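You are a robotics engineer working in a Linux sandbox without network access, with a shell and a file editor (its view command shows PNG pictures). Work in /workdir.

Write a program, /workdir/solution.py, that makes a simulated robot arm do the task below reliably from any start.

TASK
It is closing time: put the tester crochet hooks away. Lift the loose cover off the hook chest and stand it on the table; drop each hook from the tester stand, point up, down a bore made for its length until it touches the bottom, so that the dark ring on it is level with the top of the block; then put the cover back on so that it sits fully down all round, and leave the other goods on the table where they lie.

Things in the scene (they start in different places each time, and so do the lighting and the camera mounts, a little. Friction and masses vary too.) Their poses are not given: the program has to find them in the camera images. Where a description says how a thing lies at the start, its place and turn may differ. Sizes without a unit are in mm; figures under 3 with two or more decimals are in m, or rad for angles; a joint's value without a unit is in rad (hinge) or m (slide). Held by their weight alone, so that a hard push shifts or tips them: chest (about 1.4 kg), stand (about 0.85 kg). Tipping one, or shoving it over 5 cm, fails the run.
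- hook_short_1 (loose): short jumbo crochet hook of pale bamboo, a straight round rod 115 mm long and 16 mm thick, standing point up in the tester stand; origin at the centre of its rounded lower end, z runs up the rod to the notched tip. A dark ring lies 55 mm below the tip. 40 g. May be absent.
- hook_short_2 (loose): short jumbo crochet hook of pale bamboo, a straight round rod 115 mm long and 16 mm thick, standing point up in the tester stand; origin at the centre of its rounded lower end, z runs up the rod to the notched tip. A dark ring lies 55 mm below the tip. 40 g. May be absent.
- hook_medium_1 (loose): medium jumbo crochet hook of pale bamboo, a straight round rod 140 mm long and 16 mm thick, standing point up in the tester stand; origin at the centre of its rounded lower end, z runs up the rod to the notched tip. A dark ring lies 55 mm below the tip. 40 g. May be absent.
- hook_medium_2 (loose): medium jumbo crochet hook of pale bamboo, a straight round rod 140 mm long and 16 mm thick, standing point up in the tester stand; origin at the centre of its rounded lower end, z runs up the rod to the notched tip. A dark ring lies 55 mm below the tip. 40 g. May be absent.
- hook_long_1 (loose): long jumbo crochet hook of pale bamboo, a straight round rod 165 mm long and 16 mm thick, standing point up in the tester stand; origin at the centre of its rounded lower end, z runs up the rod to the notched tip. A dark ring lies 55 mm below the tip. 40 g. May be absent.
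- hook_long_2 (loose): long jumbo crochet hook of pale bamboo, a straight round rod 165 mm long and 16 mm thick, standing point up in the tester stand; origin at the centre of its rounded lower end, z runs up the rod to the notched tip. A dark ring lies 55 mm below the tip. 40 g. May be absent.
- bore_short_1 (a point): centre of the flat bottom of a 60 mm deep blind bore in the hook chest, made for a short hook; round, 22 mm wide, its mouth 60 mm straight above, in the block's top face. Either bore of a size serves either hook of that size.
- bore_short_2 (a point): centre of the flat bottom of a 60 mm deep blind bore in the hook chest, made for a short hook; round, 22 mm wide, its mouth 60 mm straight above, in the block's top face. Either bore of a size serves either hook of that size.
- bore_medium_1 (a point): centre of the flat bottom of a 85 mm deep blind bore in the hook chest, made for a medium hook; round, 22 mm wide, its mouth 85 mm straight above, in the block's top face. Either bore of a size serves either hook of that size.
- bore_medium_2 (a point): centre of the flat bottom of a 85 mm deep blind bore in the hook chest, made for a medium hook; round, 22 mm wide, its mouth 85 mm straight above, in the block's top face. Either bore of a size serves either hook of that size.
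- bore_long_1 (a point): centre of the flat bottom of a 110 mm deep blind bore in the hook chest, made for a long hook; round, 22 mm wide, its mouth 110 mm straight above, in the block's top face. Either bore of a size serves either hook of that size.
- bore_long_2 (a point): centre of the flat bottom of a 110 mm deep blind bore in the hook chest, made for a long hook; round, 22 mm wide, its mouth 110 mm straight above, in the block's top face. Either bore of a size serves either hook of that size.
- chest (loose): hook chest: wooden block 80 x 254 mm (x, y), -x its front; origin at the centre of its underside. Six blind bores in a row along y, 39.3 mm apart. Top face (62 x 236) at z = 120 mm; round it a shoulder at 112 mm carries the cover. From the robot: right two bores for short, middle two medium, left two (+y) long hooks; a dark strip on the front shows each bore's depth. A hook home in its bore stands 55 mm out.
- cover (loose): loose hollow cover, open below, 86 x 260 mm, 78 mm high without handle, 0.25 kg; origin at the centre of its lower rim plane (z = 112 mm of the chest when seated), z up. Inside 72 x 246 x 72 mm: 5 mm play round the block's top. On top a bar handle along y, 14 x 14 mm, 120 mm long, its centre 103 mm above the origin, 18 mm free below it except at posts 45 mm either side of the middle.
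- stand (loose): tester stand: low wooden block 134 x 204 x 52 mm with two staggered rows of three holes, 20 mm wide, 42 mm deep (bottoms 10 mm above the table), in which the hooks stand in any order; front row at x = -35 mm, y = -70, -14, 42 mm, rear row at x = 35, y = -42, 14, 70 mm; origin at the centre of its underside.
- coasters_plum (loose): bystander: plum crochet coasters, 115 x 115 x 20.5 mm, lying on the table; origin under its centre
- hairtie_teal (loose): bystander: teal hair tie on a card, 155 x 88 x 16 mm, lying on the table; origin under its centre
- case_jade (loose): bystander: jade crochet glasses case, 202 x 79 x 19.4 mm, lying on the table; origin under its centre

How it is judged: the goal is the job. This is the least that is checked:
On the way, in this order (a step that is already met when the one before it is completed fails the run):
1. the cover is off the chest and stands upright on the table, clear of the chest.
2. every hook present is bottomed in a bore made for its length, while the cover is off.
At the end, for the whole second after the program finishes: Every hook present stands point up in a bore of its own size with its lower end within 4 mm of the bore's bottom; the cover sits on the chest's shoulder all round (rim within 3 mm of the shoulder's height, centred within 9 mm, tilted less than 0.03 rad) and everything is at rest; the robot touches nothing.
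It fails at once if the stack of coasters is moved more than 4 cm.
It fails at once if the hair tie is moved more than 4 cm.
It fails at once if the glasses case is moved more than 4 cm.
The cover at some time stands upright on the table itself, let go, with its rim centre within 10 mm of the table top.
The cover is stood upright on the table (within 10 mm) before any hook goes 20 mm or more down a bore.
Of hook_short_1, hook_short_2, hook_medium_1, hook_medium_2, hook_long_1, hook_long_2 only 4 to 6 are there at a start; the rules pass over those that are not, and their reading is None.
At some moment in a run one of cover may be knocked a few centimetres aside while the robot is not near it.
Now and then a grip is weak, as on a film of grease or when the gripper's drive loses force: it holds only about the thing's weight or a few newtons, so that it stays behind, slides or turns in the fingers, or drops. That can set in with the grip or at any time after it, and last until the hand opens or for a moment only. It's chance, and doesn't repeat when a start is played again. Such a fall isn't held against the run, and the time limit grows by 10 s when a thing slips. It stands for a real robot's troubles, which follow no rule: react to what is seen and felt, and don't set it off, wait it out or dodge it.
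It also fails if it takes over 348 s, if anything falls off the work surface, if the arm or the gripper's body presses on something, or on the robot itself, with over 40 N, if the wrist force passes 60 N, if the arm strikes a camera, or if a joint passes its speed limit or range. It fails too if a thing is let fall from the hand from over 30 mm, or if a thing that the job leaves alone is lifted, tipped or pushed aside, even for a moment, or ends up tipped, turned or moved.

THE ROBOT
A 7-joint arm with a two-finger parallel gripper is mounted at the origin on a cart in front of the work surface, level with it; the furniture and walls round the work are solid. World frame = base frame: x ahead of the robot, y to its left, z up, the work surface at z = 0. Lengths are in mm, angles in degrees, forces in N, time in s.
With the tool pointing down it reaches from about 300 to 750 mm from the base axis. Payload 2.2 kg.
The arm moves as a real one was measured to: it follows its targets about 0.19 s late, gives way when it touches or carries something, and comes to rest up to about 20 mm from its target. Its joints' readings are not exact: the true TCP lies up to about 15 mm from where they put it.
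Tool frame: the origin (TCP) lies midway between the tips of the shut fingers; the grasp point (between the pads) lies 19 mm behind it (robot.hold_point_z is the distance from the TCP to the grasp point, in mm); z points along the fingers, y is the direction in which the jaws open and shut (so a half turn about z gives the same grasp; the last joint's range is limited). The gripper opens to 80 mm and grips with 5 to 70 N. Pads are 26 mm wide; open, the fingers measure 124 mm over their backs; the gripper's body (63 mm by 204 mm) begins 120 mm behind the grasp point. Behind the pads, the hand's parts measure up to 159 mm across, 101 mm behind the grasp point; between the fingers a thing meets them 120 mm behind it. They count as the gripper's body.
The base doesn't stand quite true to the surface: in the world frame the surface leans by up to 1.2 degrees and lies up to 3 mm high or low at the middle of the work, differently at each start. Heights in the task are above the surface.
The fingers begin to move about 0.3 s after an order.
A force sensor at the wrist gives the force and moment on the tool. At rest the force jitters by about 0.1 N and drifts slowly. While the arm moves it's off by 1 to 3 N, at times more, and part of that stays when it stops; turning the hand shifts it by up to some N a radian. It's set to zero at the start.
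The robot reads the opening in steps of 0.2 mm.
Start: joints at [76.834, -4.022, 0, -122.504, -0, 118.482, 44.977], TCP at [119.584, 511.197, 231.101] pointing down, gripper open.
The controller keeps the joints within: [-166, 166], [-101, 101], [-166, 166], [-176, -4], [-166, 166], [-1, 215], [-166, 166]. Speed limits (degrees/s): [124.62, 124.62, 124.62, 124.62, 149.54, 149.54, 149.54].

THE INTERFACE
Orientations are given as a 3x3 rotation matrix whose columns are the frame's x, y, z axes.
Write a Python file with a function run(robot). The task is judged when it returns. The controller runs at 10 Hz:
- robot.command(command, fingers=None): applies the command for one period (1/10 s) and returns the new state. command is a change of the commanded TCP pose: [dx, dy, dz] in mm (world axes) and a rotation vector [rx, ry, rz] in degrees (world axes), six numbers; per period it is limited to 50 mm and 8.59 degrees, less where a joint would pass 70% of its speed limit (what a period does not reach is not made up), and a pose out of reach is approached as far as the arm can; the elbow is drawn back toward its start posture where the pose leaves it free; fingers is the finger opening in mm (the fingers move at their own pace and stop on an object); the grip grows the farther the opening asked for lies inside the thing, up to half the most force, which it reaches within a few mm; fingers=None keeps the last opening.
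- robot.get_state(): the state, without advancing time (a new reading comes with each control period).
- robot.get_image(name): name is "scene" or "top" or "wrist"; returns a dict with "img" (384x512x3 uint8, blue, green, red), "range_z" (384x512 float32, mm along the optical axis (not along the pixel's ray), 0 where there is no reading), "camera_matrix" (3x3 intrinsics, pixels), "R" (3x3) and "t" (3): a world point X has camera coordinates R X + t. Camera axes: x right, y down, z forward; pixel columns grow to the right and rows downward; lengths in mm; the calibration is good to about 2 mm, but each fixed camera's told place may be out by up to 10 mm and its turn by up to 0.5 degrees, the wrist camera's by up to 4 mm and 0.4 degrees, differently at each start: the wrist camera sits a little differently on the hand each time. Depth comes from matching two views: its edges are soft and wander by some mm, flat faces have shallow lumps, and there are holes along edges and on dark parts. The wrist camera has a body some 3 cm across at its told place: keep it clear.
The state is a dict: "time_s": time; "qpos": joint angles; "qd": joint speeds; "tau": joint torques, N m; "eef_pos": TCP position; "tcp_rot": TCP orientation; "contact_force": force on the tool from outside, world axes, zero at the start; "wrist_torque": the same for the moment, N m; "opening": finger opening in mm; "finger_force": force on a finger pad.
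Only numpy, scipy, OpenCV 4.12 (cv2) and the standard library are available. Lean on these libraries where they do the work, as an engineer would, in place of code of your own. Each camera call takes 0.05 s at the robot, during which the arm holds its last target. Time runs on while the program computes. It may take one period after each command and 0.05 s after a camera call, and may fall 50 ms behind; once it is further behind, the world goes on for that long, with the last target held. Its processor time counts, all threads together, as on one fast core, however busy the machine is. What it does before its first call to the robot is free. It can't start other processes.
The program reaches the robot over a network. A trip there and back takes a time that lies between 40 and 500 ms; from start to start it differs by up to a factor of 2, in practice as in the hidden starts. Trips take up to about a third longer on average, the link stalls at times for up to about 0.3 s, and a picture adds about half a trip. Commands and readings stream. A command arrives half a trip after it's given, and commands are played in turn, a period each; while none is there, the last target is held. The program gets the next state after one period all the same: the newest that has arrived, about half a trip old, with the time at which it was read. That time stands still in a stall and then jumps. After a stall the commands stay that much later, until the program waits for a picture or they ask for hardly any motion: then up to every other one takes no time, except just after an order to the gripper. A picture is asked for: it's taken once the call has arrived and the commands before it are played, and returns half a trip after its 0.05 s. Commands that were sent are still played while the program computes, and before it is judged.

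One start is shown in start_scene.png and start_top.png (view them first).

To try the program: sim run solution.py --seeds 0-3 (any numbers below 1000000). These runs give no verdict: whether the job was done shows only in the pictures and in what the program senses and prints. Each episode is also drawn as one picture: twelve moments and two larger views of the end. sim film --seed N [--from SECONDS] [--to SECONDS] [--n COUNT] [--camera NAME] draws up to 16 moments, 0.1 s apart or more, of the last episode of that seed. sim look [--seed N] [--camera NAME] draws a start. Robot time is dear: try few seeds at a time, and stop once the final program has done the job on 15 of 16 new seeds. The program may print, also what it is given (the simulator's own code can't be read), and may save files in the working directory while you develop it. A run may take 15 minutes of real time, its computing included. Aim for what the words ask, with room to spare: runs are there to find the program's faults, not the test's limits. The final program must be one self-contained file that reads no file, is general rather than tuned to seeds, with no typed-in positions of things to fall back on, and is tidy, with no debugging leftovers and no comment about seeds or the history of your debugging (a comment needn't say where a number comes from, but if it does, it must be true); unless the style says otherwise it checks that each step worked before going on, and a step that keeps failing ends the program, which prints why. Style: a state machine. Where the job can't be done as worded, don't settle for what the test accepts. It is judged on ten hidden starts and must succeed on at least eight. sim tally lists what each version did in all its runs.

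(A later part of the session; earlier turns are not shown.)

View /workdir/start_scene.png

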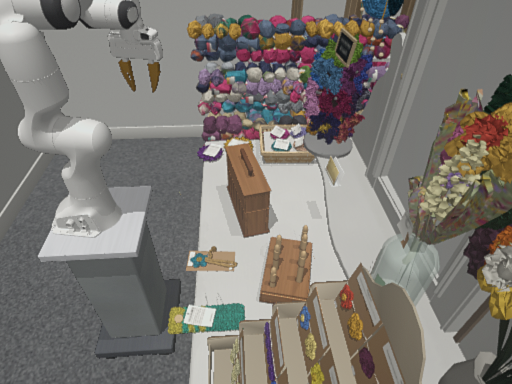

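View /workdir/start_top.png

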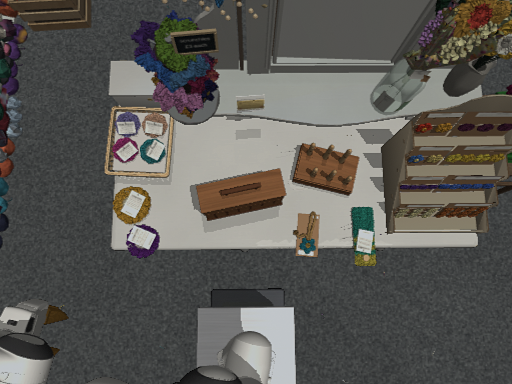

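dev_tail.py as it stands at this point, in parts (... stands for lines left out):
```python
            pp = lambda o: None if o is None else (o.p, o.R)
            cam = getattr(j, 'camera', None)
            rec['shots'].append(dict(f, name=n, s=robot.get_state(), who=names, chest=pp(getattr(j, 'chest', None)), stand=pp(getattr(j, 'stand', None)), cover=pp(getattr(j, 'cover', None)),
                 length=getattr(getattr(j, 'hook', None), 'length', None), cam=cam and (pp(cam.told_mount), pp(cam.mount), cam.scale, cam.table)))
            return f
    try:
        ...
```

```bash
cd /workdir; python3 - <<'E'
s=open('p1_base.py').read()
def rep(a,b):
    global s
    assert s.count(a)==1,a
    s=s.replace(a,b)
rep("from collections import deque\nfrom dataclasses import dataclass\n","from collections import Counter, deque\nfrom dataclasses import dataclass, replace\nfrom itertools import product\n")
rep("WIDE, AJAR, SHUT = 80.0, 36.0, 0.0\n\nTIME_LIMIT = 348.0\n","WIDE, HALF, AJAR, NARROW, SHUT = 80.0, 50.0, 34.0, 27.0, 0.0      # finger openings\n")
rep('''def upright(''','''def turn_onto(a, b):
    """The least rotation that takes the direction a to the direction b."""
    return Rotation.align_vectors([b], [a])[0].as_matrix()


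def upright(''')
rep('''def grid(''','''def box_distance(q, half, top):
    """Distance from a box that stands centred on the origin, negative inside."""
    beyond = np.abs(q - top / 2 * Z) - [*half, top / 2]
    return np.linalg.norm(np.maximum(beyond, 0), axis=-1) + np.minimum(beyond.max(axis=-1), 0)


@dataclass(frozen=True)
class Hook:
    tip: np.ndarray
    axis: np.ndarray                 # from the lower end (the butt) to the tip
    length: float
    hole: tuple = None               # ("stand" or "chest", index) if it stands in one

    def point(self, from_tip):
        return self.tip - np.multiply.outer(from_tip, self.axis)

    @property
    def butt(self):
        return self.point(self.length)

    @property
    def middle(self):
        return self.point(self.length / 2)

    @property
    def points(self):
        return self.point(np.linspace(ROD_RADIUS, self.length - ROD_RADIUS, 10))

    def carried(self, pose):
        return Hook(pose.world(self.tip), pose.R @ self.axis, self.length)

    def distance(self, points):
        along = np.clip((self.tip - points) @ self.axis, ROD_RADIUS, self.length - ROD_RADIUS)
        return np.linalg.norm(points - self.point(along), axis=-1) - ROD_RADIUS


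def grid(''')
rep("[0.35, 0.9, 0.2, 0.6, 0.75, 0.65, 0.28]","[0.3, 0.9, 0.15, 0.6, 0.7, 0.65, 0.27]")
rep("lacking / 0.15","lacking / 0.2")
i=s.index("def solve_joints");j=s.index("def wrist_distance")
s=s[:i]+'''def tool_pose(frames):
    R = frames[-1, :3, :3]
    return Pose(frames[-1, :3, 3] + TCP * R[:, 2], R @ HAND_TURN)


def solve_joints(pose, q, rounds=2):
    """Joint angles near q that put the TCP at the pose, the elbow drawn upright."""
    for _ in range(rounds):
        frames = joint_frames(q)
        J, error = jacobian(frames), pose.error_from(tool_pose(frames)) * TO_SI
        pull = np.radians([0, 0, -0.4 * q[2], 0, 0, 0, 0])
        change = np.degrees(pull + J.T @ np.linalg.solve(J @ J.T + 1e-4 * np.eye(6), error - J @ pull))
        q = q + change / max(1.0, np.abs(change).max() / 25)
    return q


def posture(pose):
    """Comfortable joint angles for the pose, or None if there are none."""
    hub = pose.p - TCP * pose.R[:, 2]
    q = np.array([np.degrees(np.arctan2(hub[1], hub[0])), 10, 0, -115, 0, 125, 0])
    seed = tool_pose(joint_frames(q)).R
    twist = (turn_onto(seed[:, 2], pose.R[:, 2]) @ seed).T @ pose.R[:, 0]
    q[6] = np.degrees(np.arctan2(twist[1], twist[0]))
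    q = solve_joints(pose, q, 12)
    q[6] = (q[6] + 180) % 360 - 180
    exact = np.linalg.norm(pose.error_from(tool_pose(joint_frames(q)))) < 2
    return q if exact and np.all((q > EASY_LOW) & (q < EASY_HIGH)) and np.hypot(*hub[:2]) > 260 else None


'''+s[j:]
rep('''JOINT_LOW = np.array([-166, -101, -166, -176, -166, -1, -166.0])
JOINT_HIGH = np.array([166, 101, 166, -4, 166, 215, 166.0])
''','''EASY_LOW = np.array([-100, -60, -30, -162, -110, 55, -155.0])       # postures well inside the joint ranges,
EASY_HIGH = np.array([100, 85, 30, -40, 110, 172, 155.0])           # clear of singularities and of the arm itself
''')
rep("maxlen=3)","maxlen=10)")
rep("np.mean(self.forces, axis=0)","np.mean(list(self.forces)[-3:], axis=0)")
rep('''        return self.fingers == SHUT and self.opening < 7
''','''        """The fingers have closed on nothing."""
        return self.holding and self.opening < 7

    @property
    def weak(self):
        """The fingers should be squeezing but hardly do."""
        return self.holding and self.state["finger_force"] < 15
''')
rep("        self.fresh = True\n","        self.holding = False\n        self.fresh = True\n")
rep("np.array([k.R for k in knots])","") if 0 else None
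i=s.index("    def move(");j=s.index("    def settle(")
s=s[:i]+'''    def move(self, *poses, speed=250.0, point=ORIGIN, firm=False):
        """Go through the poses.  Stops short and returns False on a bump, if what is held is lost,
        or, with `firm`, as soon as the grip weakens."""
        rest = self.force
        for self.reference in self.path(poses, speed, point):
            self.step()
            force = self.state["contact_force"]
            bump = np.linalg.norm(force - self.forces[0]) > 9 or np.linalg.norm(force - rest) > 20
            if bump or self.empty or (firm and self.weak):
                self.relax()
                self.forces.extend([force] * self.forces.maxlen)
                return False
        return True

'''+s[j:]
rep('''            if count < 2 or not self.fresh''','''            if self.empty:
                return
            if count < 2 or not self.fresh''')
rep('''            if count > 4:
''','''            if count > 4 and np.linalg.norm(self.force - rest) < 3:
''')
rep('''        for count in range(periods):
''','''        rest = self.force
        for count in range(periods):
''')
rep("np.clip(self.trim + 0.2 * error, -25, 25)","np.clip(self.trim + 0.2 * error, -TRIM_LIMIT, TRIM_LIMIT)")
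rep("SAG = 3.0\n","SAG = 3.0\nTRIM_LIMIT = np.r_[[20.0] * 3, [4.0] * 3]\n")
i=s.index("    def grip(")
s=s[:i]+'''    def grip(self, load):
        """Shut the fingers; True if they squeeze something as thick as a hook or the handle."""
        self.fingers, start = SHUT, self.opening
        for _ in range(30):
            before = self.opening
            self.step()
            if self.fresh and self.opening < start - 2 and abs(before - self.opening) < 0.3:
                break
        self.holding, self.load = True, load
        return 8 < self.opening < 19 and not self.weak

    def release(self, opening):
        self.fingers, self.load, self.holding = opening, 0.0, False
        for _ in range(30):
            self.step()
            if self.opening > opening - 4:
                break
        self.forces.extend([self.state["contact_force"]] * self.forces.maxlen)


'''
open('p1_base.py','w').write(s)

s=open('p2_see.py').read()
rep('''        return (red - blue) / (red + blue + 1)
''','''        return (red - blue) / (red + blue + 1)

    def bamboo(self):
        """Pixels of the hooks' colour, which is yellower than the wood."""
        _, green, red = cv2.split(cv2.blur(self.image.astype(np.float32), (3, 3)))
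        mask = np.uint8((green > 0.72 * red) & (self.redness() > 0.12))
        return cv2.morphologyEx(cv2.medianBlur(mask, 3), cv2.MORPH_OPEN, np.ones((5, 5), np.uint8)) > 0
''')
rep("+ 8 - 0.35 * z","+ 6 - 0.55 * z")
rep('''    if len(fit.fun) < 300 or np.mean(np.abs(fit.fun) > 0.7) > 0.12 or np.abs(shift[3:] - 1).max() > 4:
        return None
''','''    wrong = np.split(np.abs(fit.fun) > 0.7, np.cumsum([len(on) for *_, on in chosen]))[:-1]
    if len(fit.fun) < 300 or abs(shift[3] - 1) > 3.5 or any(part.sum() > 0.2 * len(part) + 10 for part in wrong):
        return None
''')
i=s.index("def find_tip");j=s.index("class Surroundings")
s=s[:i]+'''def find_lid(view, allowed):
    """Rough pose of the cover from the largest wooden face among the allowed pixels, also if it leans."""
    smooth = cv2.GaussianBlur(np.float32(view.points), (5, 5), 0)
    normals = np.cross(cv2.Sobel(smooth, -1, 1, 0), cv2.Sobel(smooth, -1, 0, 1))
    faces_up = np.abs(normals[..., 2]) > 0.72 * np.linalg.norm(normals, axis=-1)
    whole = cv2.erode(np.uint8(view.valid), np.ones((3, 3), np.uint8)) > 0
    faces_up |= ~cv2.erode(np.uint8(whole), np.ones((5, 5), np.uint8)).astype(bool)
    mask = allowed & view.solid & faces_up & (view.redness() > 0.25) & (view.height(view.points) > 35)
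    for patch in patches(cv2.morphologyEx(np.uint8(mask), cv2.MORPH_CLOSE, np.ones((3, 3), np.uint8)))[:1]:
        points = view.points[patch & mask]
        if len(points) < 1500:
            break
        plane = fit_plane(points, np.array([0, 0, np.median(points[:, 2])]), (200, 15, 6, 3))
        face = Pose(plane[2] * Z, upright(0, unit(np.r_[-plane[:2], 1])))
        q = face.local(view.points[mask])
        middle = np.median(face.local(points), axis=0)
        centre, yaw, _, _ = enclosing(q[(np.abs(q[:, 2]) < 3) & (np.linalg.norm(q - middle, axis=1) < 200)])
        return face @ Pose(np.r_[centre, -COVER_TOP], turn(yaw * Z))
    return None


def standing_hook(view, block, mouth, depth, hole):
    """The hook that stands in a hole of the given depth, or None."""
    q = block.local(view.points[view.solid & ~view.fingers]) - mouth
    q = q[(np.hypot(q[:, 0], q[:, 1]) < 40) & (q[:, 2] > 20) & (q[:, 2] < 140)]
    inner = q[np.hypot(q[:, 0], q[:, 1]) < 12 + 0.1 * q[:, 2]]
    if len(inner) < 12:
        return None
    cap = inner[inner[:, 2] > np.sort(inner[:, 2])[-6] - 4]
    tip = np.r_[np.median(cap[:, :2], axis=0), np.percentile(cap[:, 2], 85)]
    length = min(HOOK_LENGTHS, key=lambda known: abs(known - depth - tip[2]))
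    higher = (np.linalg.norm(q[:, :2] - tip[:2], axis=1) < 15) & (q[:, 2] > tip[2] + 3)
    if abs(length - depth - tip[2]) > 4 or higher.sum() > 8 or np.linalg.norm(cap[:, :2].std(axis=0)) > 7:
        return None
    axis = Z if np.hypot(*tip[:2]) < 4 else unit(tip + depth / 2 * Z)
    return Hook(block.world(mouth + tip), block.R @ axis, length, hole)


def off_axis(points, anchor, axis):
    return np.linalg.norm(np.cross(points - anchor, axis), axis=-1)


def fit_cylinder(points, anchor, axis):
    """Refine a point on a rod's axis and its direction."""
    across = turn_onto(Z, axis)[:, :2]

    def line(x):
        return anchor + across @ x[:2], unit(axis + across @ x[2:] / 100)

    fit = least_squares(lambda x: np.r_[off_axis(points, *line(x)) - ROD_RADIUS, 0.1 * x], np.zeros(4),
                        loss="soft_l1", f_scale=0.6, max_nfev=20)
    return line(fit.x)


def held_hook(view, expected):
    """The hook between the fingers, in the tool frame, also if it has slid or turned; or None."""
    q = view.in_hand[view.valid & ~view.fingers]
    q = q[(np.abs(q[:, 1]) < 9) & (np.linalg.norm(q, axis=1) < expected.length)]
    ridge = q[np.abs(q[:, 1]) < 3]
    pivot = expected.point(np.clip(expected.tip @ expected.axis - 10, 10, expected.length))
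    best, most = None, 40
    for angle in np.arange(-40, 41, 1.0):
        axis = turn(angle * Y) @ unit(expected.axis * [1, 0, 1])
        side = np.cross(Y, axis)
        side *= np.sign((view.tool.local(view.camera.p) - pivot) @ side)
        shaft = ridge[np.abs((pivot - ridge) @ axis - 40) < 50]
        counts, edges = np.histogram((shaft - pivot) @ side - ROD_RADIUS, np.arange(-14, 14.1, 0.5))
        counts = np.convolve(counts, np.ones(4), "same")
        if counts.max() > most:
            best, most = (pivot * [1, 0, 1] + edges[np.argmax(counts)] * side, axis), counts.max()
    if best is None:
        return None
    anchor, axis = best
    along = (anchor - q) @ axis
    shaft = (np.abs(off_axis(q, anchor, axis) - ROD_RADIUS) < 2.5) & (along > -10) & (along < expected.length - 60)
    anchor, axis = fit_cylinder(q[shaft], anchor, axis)
    along = (q[off_axis(q, anchor, axis) < ROD_RADIUS + 1] - anchor) @ axis
    end = np.sort(along[along < expected.length])[-4]
    return Hook(anchor + end * axis, axis, expected.length)


def loose_hooks(view, allowed):
    """The hooks that lie or lean in full view among the allowed pixels."""
    mask = allowed & view.valid & ~view.fingers & view.bamboo() & (view.height(view.points) > 4)
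    points, found = view.points[mask], []
    random = np.random.default_rng(0)
    for _ in range(8):
        if len(points) < 150:
            break
        rays = points - view.camera.p
        cores = points + 6 * rays / np.linalg.norm(rays, axis=1, keepdims=True)
        few = cores[::len(cores) // 800 + 1]
        pairs = few[random.integers(len(few), size=(2500, 2))]
        spans = np.linalg.norm(pairs[:, 0] - pairs[:, 1], axis=1)
        pairs = pairs[(spans > 40) & (spans < 130)][:200]
        if not len(pairs):
            break
        a, b = max(pairs, key=lambda ends: np.sum((off_axis(few, ends[0], unit(ends[1] - ends[0])) < 5)
                                                  & (np.linalg.norm(few - ends.mean(axis=0), axis=1) < 110)))
        anchor, axis = (a + b) / 2, unit(b - a)
        for width in (ROD_RADIUS + 4, ROD_RADIUS + 2):
            near = (off_axis(points, anchor, axis) < width) & (np.abs((points - anchor) @ axis) < 150)
            anchor, axis = fit_cylinder(points[near], anchor, axis)
        skin, points = points[near], points[~near]
        along = np.sort((skin - anchor) @ axis)
        along = max(np.split(along, np.flatnonzero(np.diff(along) > 8) + 1), key=len)
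        if len(along) < 150 or np.median(np.abs(off_axis(skin, anchor, axis) - ROD_RADIUS)) > 1.0:
            continue
        seen = along[-3] - along[2]
        length = min(HOOK_LENGTHS, key=lambda known: abs(known - 4 - seen))
        if abs(length - 4 - seen) < 9:
            middle = anchor + (along[-3] + along[2]) / 2 * axis
            ends = [Hook(middle + length / 2 * way, way, length) for way in (axis, -axis)]
            rings = [ring_contrast(view, hook) for hook in ends]
            if max(rings) > 0.06:
                found.append(ends[np.argmax(rings)])
    return found


def ring_contrast(view, hook):
    """How clearly the dark ring shows where it would be if the hook points the way it is taken to."""
    toward = unit(np.cross(hook.axis, np.cross(view.camera.p - hook.middle, hook.axis)))
    sides = [ROD_RADIUS * turn(angle * hook.axis) @ toward for angle in (-30, -15, 0, 15, 30)]
    stations = np.arange(-9, 6.1, 0.5)
    u, v = np.moveaxis(view.pixel(hook.point(HOOK_OUT + stations)[:, None] + sides), -1, 0)
    green = ndimage.map_coordinates(np.float32(view.image[..., 1]), [v, u], order=1, mode="nearest").mean(axis=1)
    return np.max(1 - green[8:-8] / (np.minimum(green[:-16], green[16:]) + 1e-3))


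'''+s[j:]
rep('''        self.distance = 10 * ndimage.distance_transform_edt(10 * np.arange(65) > coarse[..., None]) - 5
''','''        furniture = (10 * np.arange(65) <= coarse[..., None]) & (coarse[..., None] > 35)
        self.distance = 10 * ndimage.distance_transform_edt(~furniture) - 5
''')
rep("from the table and the furniture","from the furniture")
i=s.index("# Points on the hand's body")
s=s[:i]
open('p2_see.py','w').write(s)
E
cat > p25_plan.py <<'E'
# ---------------------------------------------------------------- planning

# Points on the hand's body, the camera and the wrist, in the tool frame.
BODY_POINTS = np.vstack([grid((-32, -11, 11, 32), np.linspace(-102, 102, 12), (-139,)),
                         grid((-32, 32), np.linspace(-102, 102, 7), (-162, -185, -210)),
                         grid((-22, 0, 22), np.linspace(-80, 80, 9), (-120,)),
                         grid((55, 85), (-25, -5, 15, 40), (-165, -205)),
                         grid((-45, 45), (-45, 45), (-250, -300, -350))])
BODY_MARGIN = 10.0


def finger_points(opening):
    """Points on the tapered fingers, and the room each of them needs."""
    back = np.array([0, 6, 14, 24, 36, 48, 60, 72, 85, 100.0])
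    points = np.array([[x, side * (opening / 2 + out), -z] for z in back for x in (-13, 0, 13) for side in (-1, 1)
                       for out in (0, min(1 + 0.48 * z, 38))])
    return points, 1 - 0.04 * points[:, 2]


class Scene:
    """Everything the hand has to keep clear of."""

    def __init__(self, surroundings, table, chest, stand, cover, hooks):
        self.surroundings, self.table, self.hooks = surroundings, table, hooks
        self.chest, self.stand, self.cover = chest, stand, cover
        self.boxes = [(chest, CHEST_HALF, CHEST_TOP), (stand, STAND_HALF, STAND_TOP)]
        if cover is not None:
            self.boxes += [(cover, COVER_HALF, COVER_TOP), (cover, (7, 60), BAR_CENTRE + 7)]

    def height(self, points):
        return points[..., 2] - points[..., :2] @ self.table[:2] - self.table[2]

    def on_table(self, points, height=0.0):
        return points + (height - self.height(points))[..., None] * Z

    def room(self, points):
        """Distance of each point from the nearest thing that stands on the table."""
        return np.min([self.surroundings.clearance(points) - 5]
                      + [box_distance(pose.local(points), half, top) for pose, half, top in self.boxes]
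                      + [hook.distance(points) for hook in self.hooks], axis=0)

    def free_table(self):
        return self.surroundings.free_table([(pose, half) for pose, half, _ in self.boxes])

    def slack(self, poses, opening):
        """For each tool pose, the room to spare round the fingers and round the body; negative if none."""
        fingers, needed = finger_points(opening)
        points = (np.vstack([fingers, BODY_POINTS]) @ np.array([pose.R.T for pose in poses])
                  + np.array([pose.p for pose in poses])[:, None])
        room, height, n = self.room(points), self.height(points), len(fingers)
        return (np.where(height[:, :n].min(axis=1) < 1, -50, (room[:, :n] - needed).min(axis=1)),
                np.minimum(room[:, n:], height[:, n:] - 25).min(axis=1) - BODY_MARGIN)

    def arm_fits(self, q):
        """The forearm and the wrist are clear of everything."""
        elbow, wrist, hub = joint_frames(q)[[3, 4, 6], :3, 3]
        return self.room(np.vstack([np.linspace(elbow, wrist, 6), hub])).min() > 75

    def choose(self, options, opening, least=0.0, check_arm=True):
        """Of the (pose, cost) options, the pose that best combines room and low cost; or None."""
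        if not options:
            return None
        poses, costs = zip(*options)
        fingers, body = self.slack(poses, opening)
        score = 3 * np.minimum(fingers, 5) + np.minimum(body, 20) - costs
        fitting = [i for i in np.argsort(-score) if min(fingers[i], body[i]) >= least]
        for i in fitting[:30]:
            if not check_arm:
                return poses[i]
            q = posture(poses[i])
            if q is not None and self.arm_fits(q):
                return poses[i]
        return None

    def swing(self, start, q_start, goal, opening, held=None):
        """Poses from start to goal: straight up, round in joint space, straight down; or None."""
        for height, detour in product((230, 280, 330, 380), (False, True)):
            first, last = (reachable(pose.shifted(max(height - pose.p[2], 0) * Z)) for pose in (start, goal))
            stops = [solve_joints(first, q_start, 10), posture(last)]
            if stops[1] is None:
                continue
            if detour:
                middle = np.mean(stops, axis=0)
                stops.insert(1, np.array([middle[0], -15, 0, -115, 0, 100, middle[6]]))
            joints = np.vstack([np.linspace(a, b, 10) for a, b in zip(stops, stops[1:])])
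            poses = [tool_pose(joint_frames(q)) for q in joints]
            clear = np.min(self.slack(poses, opening)) > 8 and all(self.arm_fits(q) for q in joints)
            if clear and (held is None or min(self.room(held.carried(pose).points).min() for pose in poses) > 30):
                return poses + [goal]
        return None


def rod_grasp(hook, jaws, from_tip, angle, depth):
    """Tool pose that holds a hook `depth` behind the fingertips, its butt `angle` toward the camera's side."""
    z = turn(-angle * jaws) @ -hook.axis
    return Pose(hook.point(from_tip) + depth * z, np.column_stack([np.cross(jaws, z), jaws, z]))


def loose_grasps(hook, to_insert):
    """Ways to grip a hook that lies or leans, with their costs.

    To be inserted it must be held by its tip end and not too much across the hand; to be moved, any way will do.
    """
    if abs(hook.axis[2]) > 0.95:
        jaw_axes = [unit(np.cross(hook.axis, turn(yaw * Z)[:, 0])) for yaw in range(0, 360, 45)]
    else:
        jaw_axes = [side * unit(np.cross(Z, hook.axis)) for side in (-1, 1)]
    places = (30, 37) if to_insert else np.arange(15, hook.length - 14, 12)
    angles = range(0, 76, 5) if to_insert else range(60, 121, 15)
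    options = []
    for jaws, angle in product(jaw_axes, angles):
        tilt = angle_between(rod_grasp(hook, jaws, 0, angle, 0).R[:, 2], -Z)
        if tilt > 46:
            continue
        for place, depth in product(places, (16, 10, 6, 4, 2, 0, -1.5, -3)):
            awkward = 0.5 * max(angle - 50, 0) + 0.1 * tilt if to_insert else 0.1 * (tilt + abs(place - hook.length / 2))
            options.append((rod_grasp(hook, jaws, place, angle, depth), awkward - 1.2 * depth))
    return options


def parking_place(scene):
    """The place on the table with most room for the cover and for the hand above it; or None."""
    surroundings, room = scene.surroundings, scene.free_table()
    centres = grid(np.arange(330, 720, 6), np.arange(-400, 400, 10), (0,))
    centres = centres[(surroundings.lookup(room, centres) > COVER_HALF[0]) & (np.linalg.norm(centres, axis=1) < 700)]
    footprint = grid((-43, 0, 43), np.linspace(-130, 130, 14), (0,))
    hand = Pose(COVER_GRIP, JAWS_ALONG_X).world(BODY_POINTS)
    best, most = None, -np.inf
    for yaw in range(-30, 31, 5):
        R = upright(yaw)
        gap = surroundings.lookup(room, centres[:, None] + footprint @ R.T).min(axis=1)
        places, gap = centres[gap > 12], gap[gap > 12]
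        if len(places):
            headroom = surroundings.clearance(places[:, None] + hand @ R.T).min(axis=1) - BODY_MARGIN
            score = (np.minimum(np.minimum(gap, headroom), 65) - 0.1 * abs(yaw - scene.chest.yaw)
                     - 0.03 * np.linalg.norm(places - scene.chest.p, axis=1))
            if score.max() > most:
                best, most = Pose(scene.on_table(places[np.argmax(score)]), upright(yaw, scene.chest.up)), score.max()
    return best


def laying_pose(scene, held):
    """Tool pose that lays the held hook on open table, where it can be gripped again for inserting; or None."""
    room = scene.free_table()
    centres = scene.on_table(grid(np.arange(380, 680, 20), np.arange(-420, 300, 20), (0,)), ROD_RADIUS)
    centres = centres[scene.surroundings.lookup(room, centres) > 35]
    in_tool = np.column_stack([held.axis, Y, np.cross(held.axis, Y)])
    in_tool[:, 1:] *= -np.sign(in_tool[2, 2])
    candidates = []
    for yaw in range(0, 360, 30):
        R = upright(yaw, scene.chest.up)
        ends = centres[:, None] + np.linspace(-0.5, 0.5, 7)[:, None] * held.length * R[:, 0]
        gaps = scene.surroundings.lookup(room, ends).min(axis=1)
        candidates += [(gaps[i], centres[i], R) for i in np.argsort(-gaps)[:25] if gaps[i] > 25]
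    hooks = [Hook(centre + held.length / 2 * R[:, 0], R[:, 0], held.length) for _, centre, R in candidates]
    regrips = [rod_grasp(hook, R[:, 1], 30, 55, -3) for hook, (_, _, R) in zip(hooks, candidates)]
    if not candidates:
        return None
    spare = np.minimum(np.min(scene.slack(regrips, NARROW), axis=0), [gap - 15 for gap, _, _ in candidates])
    for i in np.argsort(-spare)[:40]:
        _, centre, R = candidates[i]
        pose = placing(held.middle, centre, Rotation.from_matrix(R @ in_tool.T).as_matrix())
        if (spare[i] > 5 and scene.choose([(regrips[i], 0)], NARROW)
                and scene.choose([(pose.shifted(18 * Z), 0)], NARROW, 5)):
            return pose
    return None


def pushing_stroke(scene, hook):
    """Start and end of a stroke of the shut fingers that brings a lying hook to where it can be gripped; or None."""
    room = scene.free_table()
    along = unit(hook.axis * [1, 1, 0])
    across = np.cross(Z, along)
    pushes = [(along, hook.butt), (-along, hook.tip),
              (across, hook.middle - ROD_RADIUS * across), (-across, hook.middle + ROD_RADIUS * across)]
    for distance, (direction, contact) in product((35, 70, 105, 140), pushes):
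        track = hook.points + np.linspace(10, distance, 6)[:, None, None] * direction
        moved = replace(hook, tip=hook.tip + (distance - 10) * direction)
        if (scene.room(track).min() < 4 or scene.surroundings.lookup(scene.surroundings.bare, track).min() == 0
                or scene.surroundings.lookup(room, moved.middle + 30 * direction) == 0):
            continue
        sideways = np.cross(Z, direction)
        options = []
        for side, lean, offset, gap in product((1, -1), (0, 30), (0, -5, 5, -9, 9), (12, 5)):
            R = turn(lean * sideways) @ np.column_stack([side * sideways, side * direction, -Z])
            start = Pose(contact - gap * direction + offset * sideways - 4 * Z, R)
            stroke = [start.shifted(step * direction) for step in np.linspace(0, distance + gap, 5)]
            if np.min(scene.slack(stroke, SHUT)) > 0:
                options.append((start, abs(offset) + 0.1 * lean - gap))
        start = scene.choose(options, SHUT)
        if start and scene.choose(loose_grasps(moved, False), NARROW, check_arm=False):
            return start, start.shifted(((contact - start.p) @ direction + distance) * direction)
    return None


E
cat > p3_job.py <<'E'
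# ---------------------------------------------------------------- the job

class Job:
    """The state machine.  Each state is a method that checks its own work and returns the next state,
    or raises Retry."""

    MOST_FAILURES, MOST_VISITS = 5, 14       # of one state, while the job gets no further

    def __init__(self, robot):
        self.robot = robot
        self.arm = Arm(robot)
        self.camera = WristCamera(self.arm)
        self.surroundings = self.chest = self.stand = self.cover = None
        self.wanted = Counter()      # how many hooks there are of each length
        self.waiting = []            # hooks that stand in the stand or in a wrong bore
        self.home = []               # hooks that are put away
        self.stock_is_fresh = False
        self.hook = None             # the hook being dealt with
        self.held = None             # that hook in the tool frame
        self.bore = None             # where it goes
        self.lost_at = None          # where to start looking for a hook that is missing
        self.search_later = False
        self.closing = False         # all hooks are home and the cover is to go on

    def run(self):
        state, visits, failures, why = self.survey, Counter(), Counter(), ""
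        while state is not None:
            step = (state.__name__, len(self.home))
            visits[step] += 1
            if visits[step] > self.MOST_VISITS or failures[step] >= self.MOST_FAILURES:
                raise Abort(f"{state.__name__} keeps failing ({why})")
            try:
                state = state()
            except Retry as trouble:
                failures[step] += 1
                why = str(trouble)
                self.say(f"{state.__name__}: {why}")
                state = trouble.state or state

    def say(self, text):
        print(f"[{self.arm.state['time_s']:5.1f} s] {text}")

    # ---- what is known

    @property
    def missing(self):
        known = self.waiting + self.home + ([self.held] if self.held else [])
        return self.wanted - Counter(hook.length for hook in known)

    @property
    def ceiling(self):
        """A height at which the fingertips pass over everything, a hook that fell included."""
        if self.missing:
            return CHEST_TOP + max(HOOK_LENGTHS) + 20
        return max([hook.tip[2] for hook in self.waiting + self.home] + [CHEST_TOP + 10]) + 30

    def scene(self, cover=True, without=None):
        return Scene(self.surroundings, self.camera.table, self.chest, self.stand, self.cover if cover else None,
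                     [hook for hook in self.waiting + self.home if hook is not without])

    def hook_in(self, view, hole):
        block, index = hole
        if block == "stand":
            return standing_hook(view, self.stand, STAND_MOUTHS[index], STAND_TOP - STAND_FLOOR, hole)
        return standing_hook(view, self.chest, BORE_MOUTHS[index], BORE_LENGTHS[index] - HOOK_OUT, hole)

    # ---- shared moves

    def travel(self, goal, height=0.0, point=ORIGIN, tolerance=5.0, speed=250.0):
        """Take a point of the tool to the goal, up and over at the given height.  False if that went wrong."""
        arm = self.arm
        q, q_goal = arm.state["qpos"], posture(reachable(goal, point))
        if (max(angle_between(pose.up, -Z) for pose in (arm.reference, goal)) > 25
                or q_goal is not None and abs(q_goal[6] - q[6]) > 140):
            scene = self.scene(cover=arm.load < COVER_WEIGHT)
            poses = scene.swing(arm.reference, q, goal, arm.fingers, self.held)
            if poses is None:
                raise Retry("no free way for the hand")
        else:
            poses = [pose.shifted((height - pose.world(point)[2]) * Z) for pose in (arm.reference, goal)
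                     if pose.world(point)[2] < height - 5] + [goal]
            poses = [reachable(pose, point) for pose in poses]
        if not arm.move(*poses, point=point, speed=speed):
            return False
        arm.settle(tolerance, point)
        return not arm.empty

    def look_from(self, pose, height=0.0):
        if not self.travel(pose, height):
            self.rise(30)
            raise Retry("bumped into something")
        return self.camera.look()

    def rise(self, distance):
        self.arm.move(reachable(self.arm.reference.shifted(distance * Z)))

    def let_go(self, opening, rise):
        self.arm.release(opening)
        self.held = None
        self.rise(rise)

    def lift(self, offset, opening):
        """Lift what has just been gripped.  If the grip weakens, put it down again and let go."""
        arm, start = self.arm, self.arm.reference
        if arm.move(reachable(start.shifted(offset)), speed=70, firm=True):
            return True
        arm.wait(3)
        arm.relax()
        if not arm.empty:
            arm.press(start.shifted(-2 * unit(offset)), 50, 3 + arm.load)
        self.let_go(opening, 60)
        return False

    # ---- states: the layout

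    def survey(self):
        """Find chest and stand from above, then the chest exactly with the wrist camera."""
        arm, lid = self.arm, SHOULDER + COVER_TOP
        shot = self.robot.get_image("top")
        overhead = View(shot, told_pose(shot), np.zeros(3))
        chest = find_block(overhead, lid, 2 * np.array(COVER_HALF), 12)
        stand = find_block(overhead, STAND_TOP, 2 * np.array(STAND_TOP_HALF), 12)
        if chest is None or stand is None:
            raise Retry("chest or stand not seen from above")
        above, start = chest @ Pose((lid + 135) * Z, JAWS_ALONG_X), arm.reference
        halfway = Pose(np.r_[(start.p[:2] + above.p[:2]) / 2, above.p[2]], turn(turn_between(start.R, above.R) / 2) @ start.R)
        arm.move(halfway, above)
        arm.settle(5)
        view = self.camera.look()
        rough = find_block(view, lid, 2 * np.array(COVER_HALF), 8) or view.on_table(chest.p, chest.yaw)
        self.cover = fit_outlines(view, rough.shifted(SHOULDER * view.up), COVER_OUTLINES, True, WIDE_SEARCH)
        if self.cover is None:
            arm.move(halfway, start)
            arm.settle(5)
            raise Retry("cover not seen from close by")
        self.camera.scale *= np.clip(lid / view.height(self.cover.world(COVER_TOP * Z)), 0.985, 1.015)
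        self.chest = view.on_table(self.cover.world(-SHOULDER * Z), self.cover.yaw)
        correction = self.chest.p - chest.p
        self.stand = stand.shifted(correction)
        self.surroundings = Surroundings(overhead, correction, self.chest, self.stand)
        return self.grip_cover

    # ---- states: the cover

    def see_cover(self, view):
        """The cover's pose, or None; updates where it is believed to be from as much of it as shows."""
        allowed = (~view.fingers & (self.scene(cover=False).room(view.points) > 5)
                   & (np.linalg.norm(view.points - self.cover.p, axis=-1) < 330))
        rough = find_lid(view, allowed)
        if rough is None:
            return None
        cover = fit_outlines(view, rough, COVER_OUTLINES, True, WIDE_SEARCH)
        self.cover = cover or rough
        return cover

    def locate_cover(self):
        self.arm.fingers = WIDE
        height = max(self.ceiling, self.cover.world(COVER_TOP * Z)[2] + 130)
        view = self.look_from(Pose(np.r_[self.cover.p[:2], height], upright(self.cover.yaw) @ JAWS_ALONG_X), height)
        if self.see_cover(view) is None:
            raise Retry("cover not seen standing")
        return view

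    def find_cover(self):
        """See where the cover is and decide what is to be done with it."""
        view, cover = self.locate_cover(), self.cover
        rim = cover.world(grid((-43, 43), np.linspace(-130, 130, 14), (0,)))
        if self.closing:
            seat = self.chest.local(cover.p)
            if (np.abs(view.height(rim) - SHOULDER).max() < 3 and np.hypot(*seat[:2]) < 8
                    and angle_between(cover.up, view.up) < 1.0):
                self.say(f"done: {len(self.home)} hooks put away, cover {view.height(cover.p) - SHOULDER:+.1f} mm "
                         f"from the shoulder, {np.hypot(*seat[:2]):.1f} mm off centre")
                self.arm.wait(5)
                return None
        elif np.abs(view.height(rim)).max() < 5 and rectangle(*CHEST_HALF)(self.chest.local(rim)).min() > 8:
            return self.find_hooks
        return self.grip_cover

    def grip_cover(self):
        arm = self.arm
        arm.fingers = HALF
        hover = self.cover @ Pose(COVER_GRIP + [0, 0, 48], JAWS_ALONG_X)
        view = self.look_from(hover, max(self.ceiling, hover.p[2]))
        cover = fit_outlines(view, self.cover, COVER_OUTLINES, True)
        if cover is None:
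            raise Retry("cover has moved", self.find_cover)
        self.cover = cover
        grip = cover @ Pose(COVER_GRIP, JAWS_ALONG_X)
        arm.fingers = AJAR
        reached = arm.move(grip.shifted(32 * cover.up), grip, speed=70)
        if reached:
            arm.settle(1.5)
        if not (reached and arm.grip(COVER_WEIGHT)):
            self.let_go(HALF, 60)
            raise Retry("no firm grip on the handle", self.find_cover)
        if not self.lift(30 * Z, HALF):
            raise Retry("cover slipped", self.find_cover)
        return self.seat_cover if self.closing else self.park_cover

    def carry_cover(self, place):
        """Bring the cover over a place; returns its pose in the tool frame as seen there."""
        arm, held = self.arm, Pose(COVER_GRIP, JAWS_ALONG_X).inverse()
        askew = np.abs((arm.reference @ held).R[2, :2]) @ COVER_HALF
        height = CHEST_TOP + (HOOK_OUT if self.home else 0) + 25 + askew
        over = place.shifted((20 if place.p[2] < SHOULDER / 2 else height - place.p[2]) * place.up)
        for _ in range(2):
            if not self.travel(over @ held.inverse(), height, held.p, 3.0, 200.0):
                break
            view = self.camera.look()
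            self.cover = view.tool @ held
            cover = fit_outlines(view, self.cover, COVER_OUTLINES, True) or self.see_cover(view)
            if cover is not None and not arm.empty:
                return view.tool.inverse() @ cover
            height = 0.0
        self.cover = arm.pose @ held
        if arm.empty:
            self.let_go(WIDE, 40)
            raise Retry("cover slipped", self.find_cover)
        raise Retry("cover hit something, or is not seen in the hand")

    def set_cover_down(self, place, held, tolerance):
        """Lower the cover on to its place and let go; returns how high above that it came to a stop."""
        arm, down = self.arm, place @ held.inverse()
        gap = place.local((arm.reference @ held).p)[2]
        poses = [down.shifted(height * place.up) for height in (gap - 8, 15) if height >= 15]
        if arm.move(*poses, speed=60, point=held.p):
            arm.settle(tolerance, held.p)
            arm.press(down.shifted(-14 * place.up), 18, COVER_WEIGHT + 2, held.p)
        self.cover = arm.pose @ held
        gap = place.local(self.cover.p)[2]
        if gap > 20 and not arm.empty:
            self.rise(20)
            raise Retry("something is in the cover's way", self.park_cover)
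        self.let_go(HALF, 45)
        return gap

    def park_cover(self):
        self.closing = False
        place = parking_place(self.scene(cover=False))
        if place is None:
            raise Abort("no room on the table for the cover")
        self.set_cover_down(place, self.carry_cover(place), 2.5)
        return self.find_cover

    def seat_cover(self):
        seat = self.chest.shifted(SHOULDER * self.chest.up)
        gap = self.set_cover_down(seat, self.carry_cover(seat), 1.0)
        if gap > 4.5:
            raise Retry(f"cover stopped {gap:.0f} mm high", self.find_cover)
        return self.find_cover

    # ---- states: taking stock

    def find_hooks(self):
        """Look at the stand."""
        self.arm.fingers = WIDE
        above = self.stand @ Pose(np.array([-85, 0, 250]), upright(-90) @ JAWS_ALONG_X)
        view = self.look_from(above, self.ceiling)
        self.stand = find_block(view, STAND_TOP, 2 * np.array(STAND_TOP_HALF), 5) or self.stand
        stand = fit_outlines(view, self.stand, STAND_OUTLINES)
        if stand is None:
            raise Retry("stand not seen")
        self.stand = stand
        self.waiting = list(filter(None, (self.hook_in(view, ("stand", i)) for i in range(6))))
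        return self.find_chest

    def find_chest(self):
        """Look at the chest, from where the hand will hold the cover over it."""
        above = self.chest @ Pose(COVER_GRIP * Y + (305 if self.missing else 225) * Z, JAWS_ALONG_X)
        view = self.look_from(above, max(self.ceiling, 225))
        chest = fit_outlines(view, self.chest, CHEST_OUTLINES) or fit_outlines(view, self.chest, CHEST_OUTLINES,
                                                                               blurs=WIDE_SEARCH)
        if chest is None:
            self.chest = find_block(view, CHEST_TOP - 4, 2 * np.array(CHEST_HALF), 8) or self.chest
            raise Retry("chest not seen")
        self.chest = chest
        inside = list(filter(None, (self.hook_in(view, ("chest", i)) for i in range(6))))
        self.home = [hook for hook in inside if hook.length == BORE_LENGTHS[hook.hole[1]]]
        self.waiting += [hook for hook in inside if hook.length != BORE_LENGTHS[hook.hole[1]]]
        self.wanted |= Counter(hook.length for hook in self.waiting + self.home)
        if self.wanted.total() < 4 or max(self.wanted.values()) > 2:
            count, self.wanted = self.wanted.total(), Counter()
            raise Retry(f"the {count} hooks seen are not a possible set", self.find_hooks)
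        self.stock_is_fresh = True
        return self.next_hook

    def next_hook(self):
        """Long hooks go first: no taller one is then in the fingers' way, and none passes over a deeper bore."""
        fresh, self.stock_is_fresh = self.stock_is_fresh, False
        if self.missing and not (self.search_later and self.waiting):
            return self.search_hook if fresh else self.find_hooks
        if self.waiting:
            self.hook = max(self.waiting, key=lambda hook: (hook.hole[0] == "chest", hook.length,
                                                            -np.linalg.norm(hook.tip - self.chest.p)))
            return self.grip_hook
        if not fresh:
            return self.find_hooks
        self.closing = True
        return self.find_cover

    # ---- states: one hook

    def hook_grip(self, hook):
        """The best tool pose for gripping a standing hook by its tip."""
        options = [(Pose(hook.point(HOOK_GRIP_DEPTH), upright(self.chest.yaw + swing, hook.axis) @ JAWS_ALONG_X),
                    0.1 * abs(swing)) for swing in range(-105, 61, 15)]
        if hook.hole[0] == "chest":
            floor = self.chest.world(CHEST_TOP * Z)[2] + 6
            options = [(pose.shifted(max(floor - pose.p[2], 0) * hook.axis), cost) for pose, cost in options]
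        grip = self.scene(without=self.hook).choose(options, AJAR, least=-BODY_MARGIN)
        if grip is None:
            raise Retry("no room for the hand at the hook", self.find_hooks)
        return grip

    def grip_hook(self):
        arm = self.arm
        arm.fingers = AJAR
        grip = self.hook_grip(self.hook)
        view = self.look_from(grip.shifted((HOOK_GRIP_DEPTH + 28) * Z - 6 * grip.R[:, 0]), self.ceiling)
        if self.hook.hole[0] == "stand":
            self.stand = fit_outlines(view, self.stand, STAND_OUTLINES) or self.stand
        hook = self.hook_in(view, self.hook.hole)
        if hook is None or hook.length != self.hook.length:
            raise Retry("hook is not where it was", self.find_hooks)
        grip = Pose(hook.tip + (grip.p - self.hook.tip) @ self.hook.axis * hook.axis,
                    turn_onto(self.hook.axis, hook.axis) @ grip.R)
        reached = arm.move(grip.shifted((HOOK_GRIP_DEPTH + 12) * hook.axis), grip, speed=80)
        if reached:
            arm.settle(2.0)
        if not (reached and arm.grip(HOOK_WEIGHT)):
            self.let_go(AJAR, 60)
            raise Retry("no firm grip on the hook")
        self.lost_at = hook.tip
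        top = STAND_TOP if hook.hole[0] == "stand" else CHEST_TOP
        if not self.lift((top - view.height(hook.butt) + 12) * hook.axis, AJAR):
            raise Retry("hook slipped")
        self.waiting = [other for other in self.waiting if other is not self.hook]
        self.held = hook.carried(grip.inverse())
        return self.carry_hook

    def check_grip(self):
        if self.arm.empty:
            self.lost_at = self.arm.pose.p
            self.let_go(AJAR, 50)
            raise Retry("hook slipped", self.find_hooks)

    def see_held_hook(self):
        view = self.camera.look()
        held = held_hook(view, self.held)
        self.arm.wait(1)
        self.check_grip()
        if held is None:
            raise Retry("hook not seen in the hand")
        self.held = held
        return view

    def carry_hook(self):
        """Bring the hook upright over a free bore of its size."""
        taken = [hook.hole[1] for hook in self.home + self.waiting if hook.hole[0] == "chest"]
        free = [i for i in range(6) if BORE_LENGTHS[i] == self.held.length and i not in taken]
        if not free:
            raise Abort("no free bore for the hook in hand")
        across = angle_between(self.held.axis, -Z)
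        swings = range(-90, 46, 15) if across < 20 else range(-180, 180, 15)
        for self.bore in reversed(free):
            bottom = self.chest.world(BORE_MOUTHS[self.bore] - (self.held.length - HOOK_OUT - 4) * Z)
            options = [(placing(self.held.butt, bottom, upright(self.chest.yaw + swing, self.chest.up) @ JAWS_ALONG_X
                                @ turn_onto(self.held.axis, -Z)), 0.1 * abs(swing) * (across < 20))
                       for swing in swings]
            options = [(pose, cost) for pose, cost in options
                       if across < 20 or posture(pose.shifted((self.held.length - 25) * Z)) is not None]
            home = self.scene().choose(options, NARROW, least=-BODY_MARGIN / 2)
            if home is not None:
                break
        else:
            raise Retry("no room for the hand at the bore", self.lay_hook_down)
        over = home.shifted((self.held.length - HOOK_OUT + 24) * self.chest.up)
        height = max([hook.tip[2] + 22 for hook in self.waiting + self.home
                      if hook.hole[0] == "stand" or hook.hole[1] < self.bore] + [CHEST_TOP + 42])
        arrived = self.travel(over, height, self.held.butt, 3.0)
        self.check_grip()
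        if not arrived:
            self.rise(40)
            self.see_held_hook()
            raise Retry("hook bumped into something")
        return self.insert_hook

    def insert_hook(self):
        """Line the hook up with the bore as both appear in one picture, and lower it until it touches."""
        arm = self.arm
        view = self.see_held_hook()
        chest = fit_outlines(view, self.chest, CHEST_OUTLINES)
        if chest is None:
            self.say("chest not seen from here; going by the last look")
        chest = self.chest = chest or self.chest
        butt, depth = self.held.butt, self.held.length - HOOK_OUT
        R = turn_onto(view.tool.R @ self.held.axis, chest.up) @ view.tool.R
        mouth = placing(butt, chest.world(BORE_MOUTHS[self.bore]), R)
        above = max(chest.local(arm.reference.world(butt))[2] - CHEST_TOP - 10, 8)
        arm.move(mouth.shifted(above * chest.up), mouth.shifted(7 * chest.up), speed=50, point=butt)
        arm.settle(1.2, butt)
        fingertips = chest.local(mouth.world(finger_points(16)[0]))[:, 2].min() - CHEST_TOP
        if not arm.press(mouth.shifted(-20 * chest.up), 35, 4, butt, linger=0):
            arm.press(mouth.shifted(-min(depth + 9, fingertips - 2) * chest.up), 45, 4, butt)
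        short = chest.local(arm.pose.world(butt))[2] - CHEST_TOP + depth
        self.lost_at = mouth.p
        if short > 20 and not arm.empty:
            arm.move(mouth.shifted(28 * chest.up), speed=60)
            arm.settle(3.0)
            raise Retry(f"hook stopped {short:.0f} mm above the bottom")
        self.let_go(NARROW, 68)
        return self.check_hook

    def check_hook(self):
        self.arm.settle(8.0)
        hook = self.hook_in(self.camera.look(), ("chest", self.bore))
        if hook is None or hook.length != BORE_LENGTHS[self.bore]:
            raise Retry("hook is not home", self.find_hooks)
        self.home.append(hook)
        self.say(f"{hook.length:.0f} mm hook is in bore {self.bore + 1}, "
                 f"{self.chest.local(hook.tip)[2] - CHEST_TOP:.1f} mm out")
        return self.next_hook

    # ---- states: a hook that fell

    def see_loose_hook(self, view, near):
        """The missing hook nearest to a place, or None."""
        scene = self.scene(cover=False)
        allowed = self.surroundings.clearance(view.points) > 5
        for hook in scene.hooks:
            allowed &= hook.distance(view.points) > 7
        hooks = [hook for hook in loose_hooks(view, allowed) if hook.length in self.missing]
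        return min(hooks, key=lambda hook: np.linalg.norm(hook.middle - near), default=None)

    def overlook(self, spot, height):
        """A tool pose at the given height with the camera straight over a spot, or None."""
        options = []
        for yaw in range(-150, 91, 30):
            R = upright(yaw) @ JAWS_ALONG_X
            options.append((reachable(Pose(np.r_[spot[:2], height] - 85 * R[:, 0], R)), 0.05 * abs(yaw + 60)))
        return self.scene().choose(options, WIDE)

    def search_hook(self):
        """Look the table over, outward from where the hook was lost."""
        self.locate_cover()
        start = self.chest.p if self.lost_at is None else self.lost_at
        between = (self.chest.world(-127 * Y) + self.stand.world(102 * Y)) / 2
        spots = [between] + sorted(grid((420, 540, 660), (-360, -200, -40, 130), (0,)),
                                   key=lambda spot: np.linalg.norm((spot - start)[:2]))
        for spot in [start] + spots:
            pose = self.overlook(spot, self.ceiling)
            self.hook = pose and self.see_loose_hook(self.look_from(pose), start)
            if self.hook:
                return self.plan_rescue
        self.search_later = True
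        raise Retry("a hook that fell is nowhere to be seen", self.find_hooks)

    def plan_rescue(self):
        """Look closely at the hook that fell and decide how to get hold of it."""
        self.arm.fingers = WIDE
        height = max(max(hook.tip[2] for hook in self.home + self.waiting + [self.hook]), CHEST_TOP, self.hook.butt[2]) + 35
        pose = self.overlook(self.hook.middle, height)
        if pose is not None:
            view = self.look_from(pose, height)
            self.chest = fit_outlines(view, self.chest, CHEST_OUTLINES) or self.chest
            self.stand = fit_outlines(view, self.stand, STAND_OUTLINES) or self.stand
            self.cover = fit_outlines(view, self.cover, COVER_OUTLINES, True) or self.cover
            self.hook = self.see_loose_hook(view, self.hook.middle) or self.hook
        self.lost_at, scene = self.hook.middle, self.scene()
        for to_insert in (True, False):
            grip = scene.choose(loose_grasps(self.hook, to_insert), NARROW)
            if grip is not None:
                self.plan = grip, to_insert
                return self.grip_loose_hook
        self.plan = pushing_stroke(scene, self.hook)
        if self.plan is not None:
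            return self.push_hook
        self.search_later = True
        raise Retry("the hand cannot get at the hook that fell", self.find_hooks)

    def grip_loose_hook(self):
        arm, (grip, to_insert) = self.arm, self.plan
        arm.fingers = NARROW
        view = self.look_from(grip.shifted(45 * Z), self.ceiling)
        hook = self.see_loose_hook(view, self.hook.middle)
        if hook is not None:
            if hook.axis @ self.hook.axis < 0.9 or np.linalg.norm(hook.middle - self.hook.middle) > 20:
                self.hook = hook
                raise Retry("the hook does not lie as it seemed to", self.plan_rescue)
            change = placing(self.hook.tip, hook.tip, turn_onto(self.hook.axis, hook.axis))
            grip, self.hook = change @ grip, hook
        arm.move(grip.shifted(35 * Z), grip.shifted(20 * Z), speed=60)
        arm.settle(1.2)
        arm.press(grip.shifted(-1.5 * Z), 18, 3)
        arm.wait(3)
        held = self.hook.carried(arm.pose.inverse())
        if not arm.grip(HOOK_WEIGHT):
            self.let_go(NARROW, 60)
            raise Retry("no firm grip on the hook", self.plan_rescue)
        if not self.lift(40 * Z, NARROW):
            raise Retry("hook slipped", self.plan_rescue)
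        self.held = held
        if not to_insert:
            return self.lay_hook_down
        arm.settle(5.0)
        view = self.camera.look()
        self.held = held_hook(view, held) or held
        return self.carry_hook

    def lay_hook_down(self):
        """Lay the hook on open table, to be gripped again."""
        arm = self.arm
        down = laying_pose(self.scene(), self.held)
        if down is None:
            raise Abort("no room to lay the hook down")
        arrived = self.travel(down.shifted(30 * Z), self.ceiling + 25, tolerance=3.0)
        self.check_grip()
        if not arrived:
            self.rise(40)
            raise Retry("hook bumped into something")
        arm.press(down.shifted(-10 * Z), 20, 3)
        self.hook = self.held.carried(arm.pose)
        self.let_go(NARROW, 50)
        return self.plan_rescue

    def push_hook(self):
        """Push the hook out of a narrow place with the shut fingers."""
        arm, (start, end) = self.arm, self.plan
        arm.fingers = SHUT
        if self.travel(start.shifted(25 * Z), self.ceiling, tolerance=1.5, speed=150.0):
            arm.press(start, 20, 3)
            arm.press(end, 30, 6)
        self.hook = replace(self.hook, tip=self.hook.tip + (arm.pose.p - start.p) * [1, 1, 0])
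        self.rise(130)
        return self.plan_rescue


def run(robot):
    job = Job(robot)
    try:
        job.run()
    except Abort as reason:
        job.say(f"stopped: {reason}")
E
python3 - <<'E'
def ed(fn,*prs):
    s=open(fn).read()
    for a,b in prs:
        assert s.count(a)==1,a
        s=s.replace(a,b)
    open(fn,'w').write(s)
ed('p1_base.py',("def press(self, goal, speed, force, point=ORIGIN):","def press(self, goal, speed, force, point=ORIGIN, linger=6):"),("[goal] * 6","[goal] * linger"),
 ("COVER_WEIGHT, HOOK","STAND_TOP_HALF = (60.0, 95.0)        # its top is stepped in\nCOVER_WEIGHT, HOOK"))
ed('p2_see.py',("rectangle(60, 95)),)\n","rectangle(*STAND_TOP_HALF)),)\nWIDE_SEARCH = (9.0, 4.0, 1.5, 0.7)   # blurs for a rough first guess\n"))
ed('p3_job.py',("        self.search_later = False\n","        self.plan = None             # how to get at a hook that fell\n        self.search_later = False\n"))
ed('dev_tail.py',("length=getattr","held=getattr(j,'held',None) and (j.held.tip,j.held.axis,j.held.length), rods=[(h.tip,h.axis,h.length) for h in getattr(j,'waiting',[])+getattr(j,'home',[])], length=getattr"))
E
echo 'cat p1_base.py p2_see.py p25_plan.py p3_job.py > solution.py; cat solution.py dev_tail.py > dev.py' > mk.sh; sh mk.sh
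cat > t6.py <<'E'
from off import *
S=[f for f in load('16901063')['shots'] if f['name']=='wrist'][1:]
for i in(7,10,13,16):
    v=mkview(S[i]);t=time.time();h=held_hook(v,Hook(np.array([0,0,-40.]),-Z,S[i]['length']));print(h and (h.tip,h.butt),time.time()-t)
for n in('17153484','17116774'):
    R=load(n)['shots'];top=View(R[1],told_pose(R[1]),np.zeros(3))
    for i in(-6,-5,-4):
        f=R[i];v=mkview(f);ch,st=Pose(*f['chest']),Pose(*f['stand'])
        sur=Surroundings(top,ch.p-find_block(top,190,(86,260),12).p,ch,st)
        t=time.time();hs=loose_hooks(v,sur.clearance(v.points)>5);print(n,i,round(time.time()-t,2))
        sc=Scene(sur,v.table,ch,st,Pose(*f['cover']),[])
        for h in hs:
            o=Hook(h.butt,-h.axis,h.length);t=time.time()
            g=[sc.choose(loose_grasps(h,k),NARROW) for k in(True,False)]
            print('   ',h.length,h.middle,h.axis,'ring %.2f %.2f'%(ring_contrast(v,h),ring_contrast(v,o)),[x and (round(angle_between(x.up,-Z)),round(angle_between(x.up,-h.axis)),round(sc.height(x.p),1)) for x in g],round(time.time()-t,2))
            t=time.time()
            if g[1]:lp=laying_pose(sc,h.carried(g[1].inverse()));print('      lay',lp and (lp.p,lp.up),round(time.time()-t,2))
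            else:ps=pushing_stroke(sc,h);print('      push',ps and (ps[0].p,ps[1].p),round(time.time()-t,2))
        t=time.time();r=find_lid(v,~v.fingers&(Scene(sur,v.table,ch,st,None,[]).room(v.points)>5));c=r and fit_outlines(v,r,COVER_OUTLINES,True,WIDE_SEARCH);print('   cover',f['cover'][0],r and r.p,c and c.p,round(time.time()-t,2))
        print('   ',[ (lambda h:h and (h.length,h.axis))(standing_hook(v,ch,BORE_MOUTHS[k],BORE_LENGTHS[k]-55,0)) for k in range(6)],[ (lambda h:h and (h.length,h.axis))(standing_hook(v,st,STAND_MOUTHS[k],42,0)) for k in range(6)])
E
python3 t6.py
```

```text
(array([ -0.1 ,   0.63, -41.49]), array([ -0.35,  -0.64, 123.5 ])) 0.028242826461791992
(array([  0.15,   0.06, -41.89]), array([-0.33,  0.16, 98.11])) 0.023961305618286133
(array([ -0.02,  -0.09, -41.35]), array([-1.15, -0.21, 73.65])) 0.016393423080444336
(array([-0.03, -0.29, 14.78]), array([ -1.61,  -1.98, 129.76])) 0.017818927764892578
17153484 -6 0.31
    165.0 [ 588.63 -265.4    92.95] [0.09 0.91 0.42] ring 0.73 0.01 [(15, 50, np.float64(99.5)), (5, 60, np.float64(74.8))] 0.09
      lay (array([434.13, 189.15, -13.57]), array([-0.23, -0.43, -0.87])) 0.06
   cover [489.35  20.66   4.04] [ 518.71 -118.84   -2.57] [527.85 -18.57  -3.84] 0.11
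    [None, None, None, None, None, None] [None, (165.0, array([-0.11,  0.11,  0.99])), None, None, None, None]
17153484 -5 0.23
    165.0 [ 589.2  -263.81   96.8 ] [0.08 0.9  0.42] ring 0.64 0.02 [(15, 50, np.float64(96.3)), (5, 60, np.float64(74.5))] 0.09
      lay (array([434.13, 189.15,  -7.87]), array([-0.23, -0.43, -0.87])) 0.05
   cover [489.35  20.66   4.04] [528.5  -15.48   1.35] [528.95 -14.09   1.39] 0.15
    [None, (115.0, array([-0.03,  0.  ,  1.  ])), (115.0, array([-0.07, -0.12,  0.99])), None, None, None] [None, (165.0, array([-0.09,  0.14,  0.99])), None, None, None, None]
17153484 -4 0.2
    165.0 [ 589.9  -259.38   99.59] [0.07 0.9  0.43] ring 0.57 0.01 [(15, 50, np.float64(96.8)), (5, 60, np.float64(75.0))] 0.09
      lay (array([434.13, 189.15,  -3.37]), array([-0.23, -0.43, -0.87])) 0.05
   cover [489.35  20.66   4.04] [529.65  -9.33   4.91] [529.94  -9.37   4.92] 0.12
    [None, (115.0, array([-0.03,  0.  ,  1.  ])), (115.0, array([-0.07, -0.05,  1.  ])), None, None, None] [None, None, None, None, None, None]
17116774 -6 0.25
    165.0 [ 603.73 -303.09   61.61] [-0.1   1.   -0.02] ring 0.64 0.00 [(21, 70, np.float64(62.3)), (1, 90, np.float64(57.6))] 0.09
      lay None 0.03
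   cover [453.18  81.19   0.31] [447.09 -58.17  -6.28] [408.99  64.72  -8.46] 0.12
    [None, None, None, None, None, None] [None, None, None, None, None, None]
17116774 -5 0.22
    165.0 [ 605.74 -302.2    64.71] [-0.1   0.99 -0.02] ring 0.65 0.00 [(31, 60, np.float64(60.7)), (1, 90, np.float64(55.6))] 0.12
      lay None 0.03
    115.0 [ 530.39 -172.39    8.79] [ 0.56  0.83 -0.  ] ring 0.60 0.00 [None, (0, 90, np.float64(3.6))] 0.07
      lay (array([ 455.29, -291.27,    4.11]), array([ 0.04, -0.01, -1.  ])) 0.05
    115.0 [452.11  21.31   4.35] [ 0.09  1.   -0.01] ring 0.55 -0.01 [None, None] 0.08
      push None 0.01
   cover [453.18  81.19   0.31] [435.04  12.57  -3.74] [410.35  68.96  -5.07] 0.12
    [None, None, None, None, None, None] [None, None, None, None, None, None]
17116774 -4 0.21
    140.0 [ 605.42 -283.89   65.72] [-0.09  1.   -0.02] ring 0.64 0.01 [(31, 60, np.float64(59.1)), (1, 90, np.float64(53.5))] 0.1
      lay None 0.05
    115.0 [453.29  25.47   6.99] [ 0.09  1.   -0.  ] ring 0.57 0.01 [None, None] 0.06
      push None 0.01
   cover [453.18  81.19   0.31] [410.84  73.99  -2.47] [411.49  72.84  -2.44] 0.11
    [None, None, None, None, None, None] [None, None, None, None, None, None]
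```

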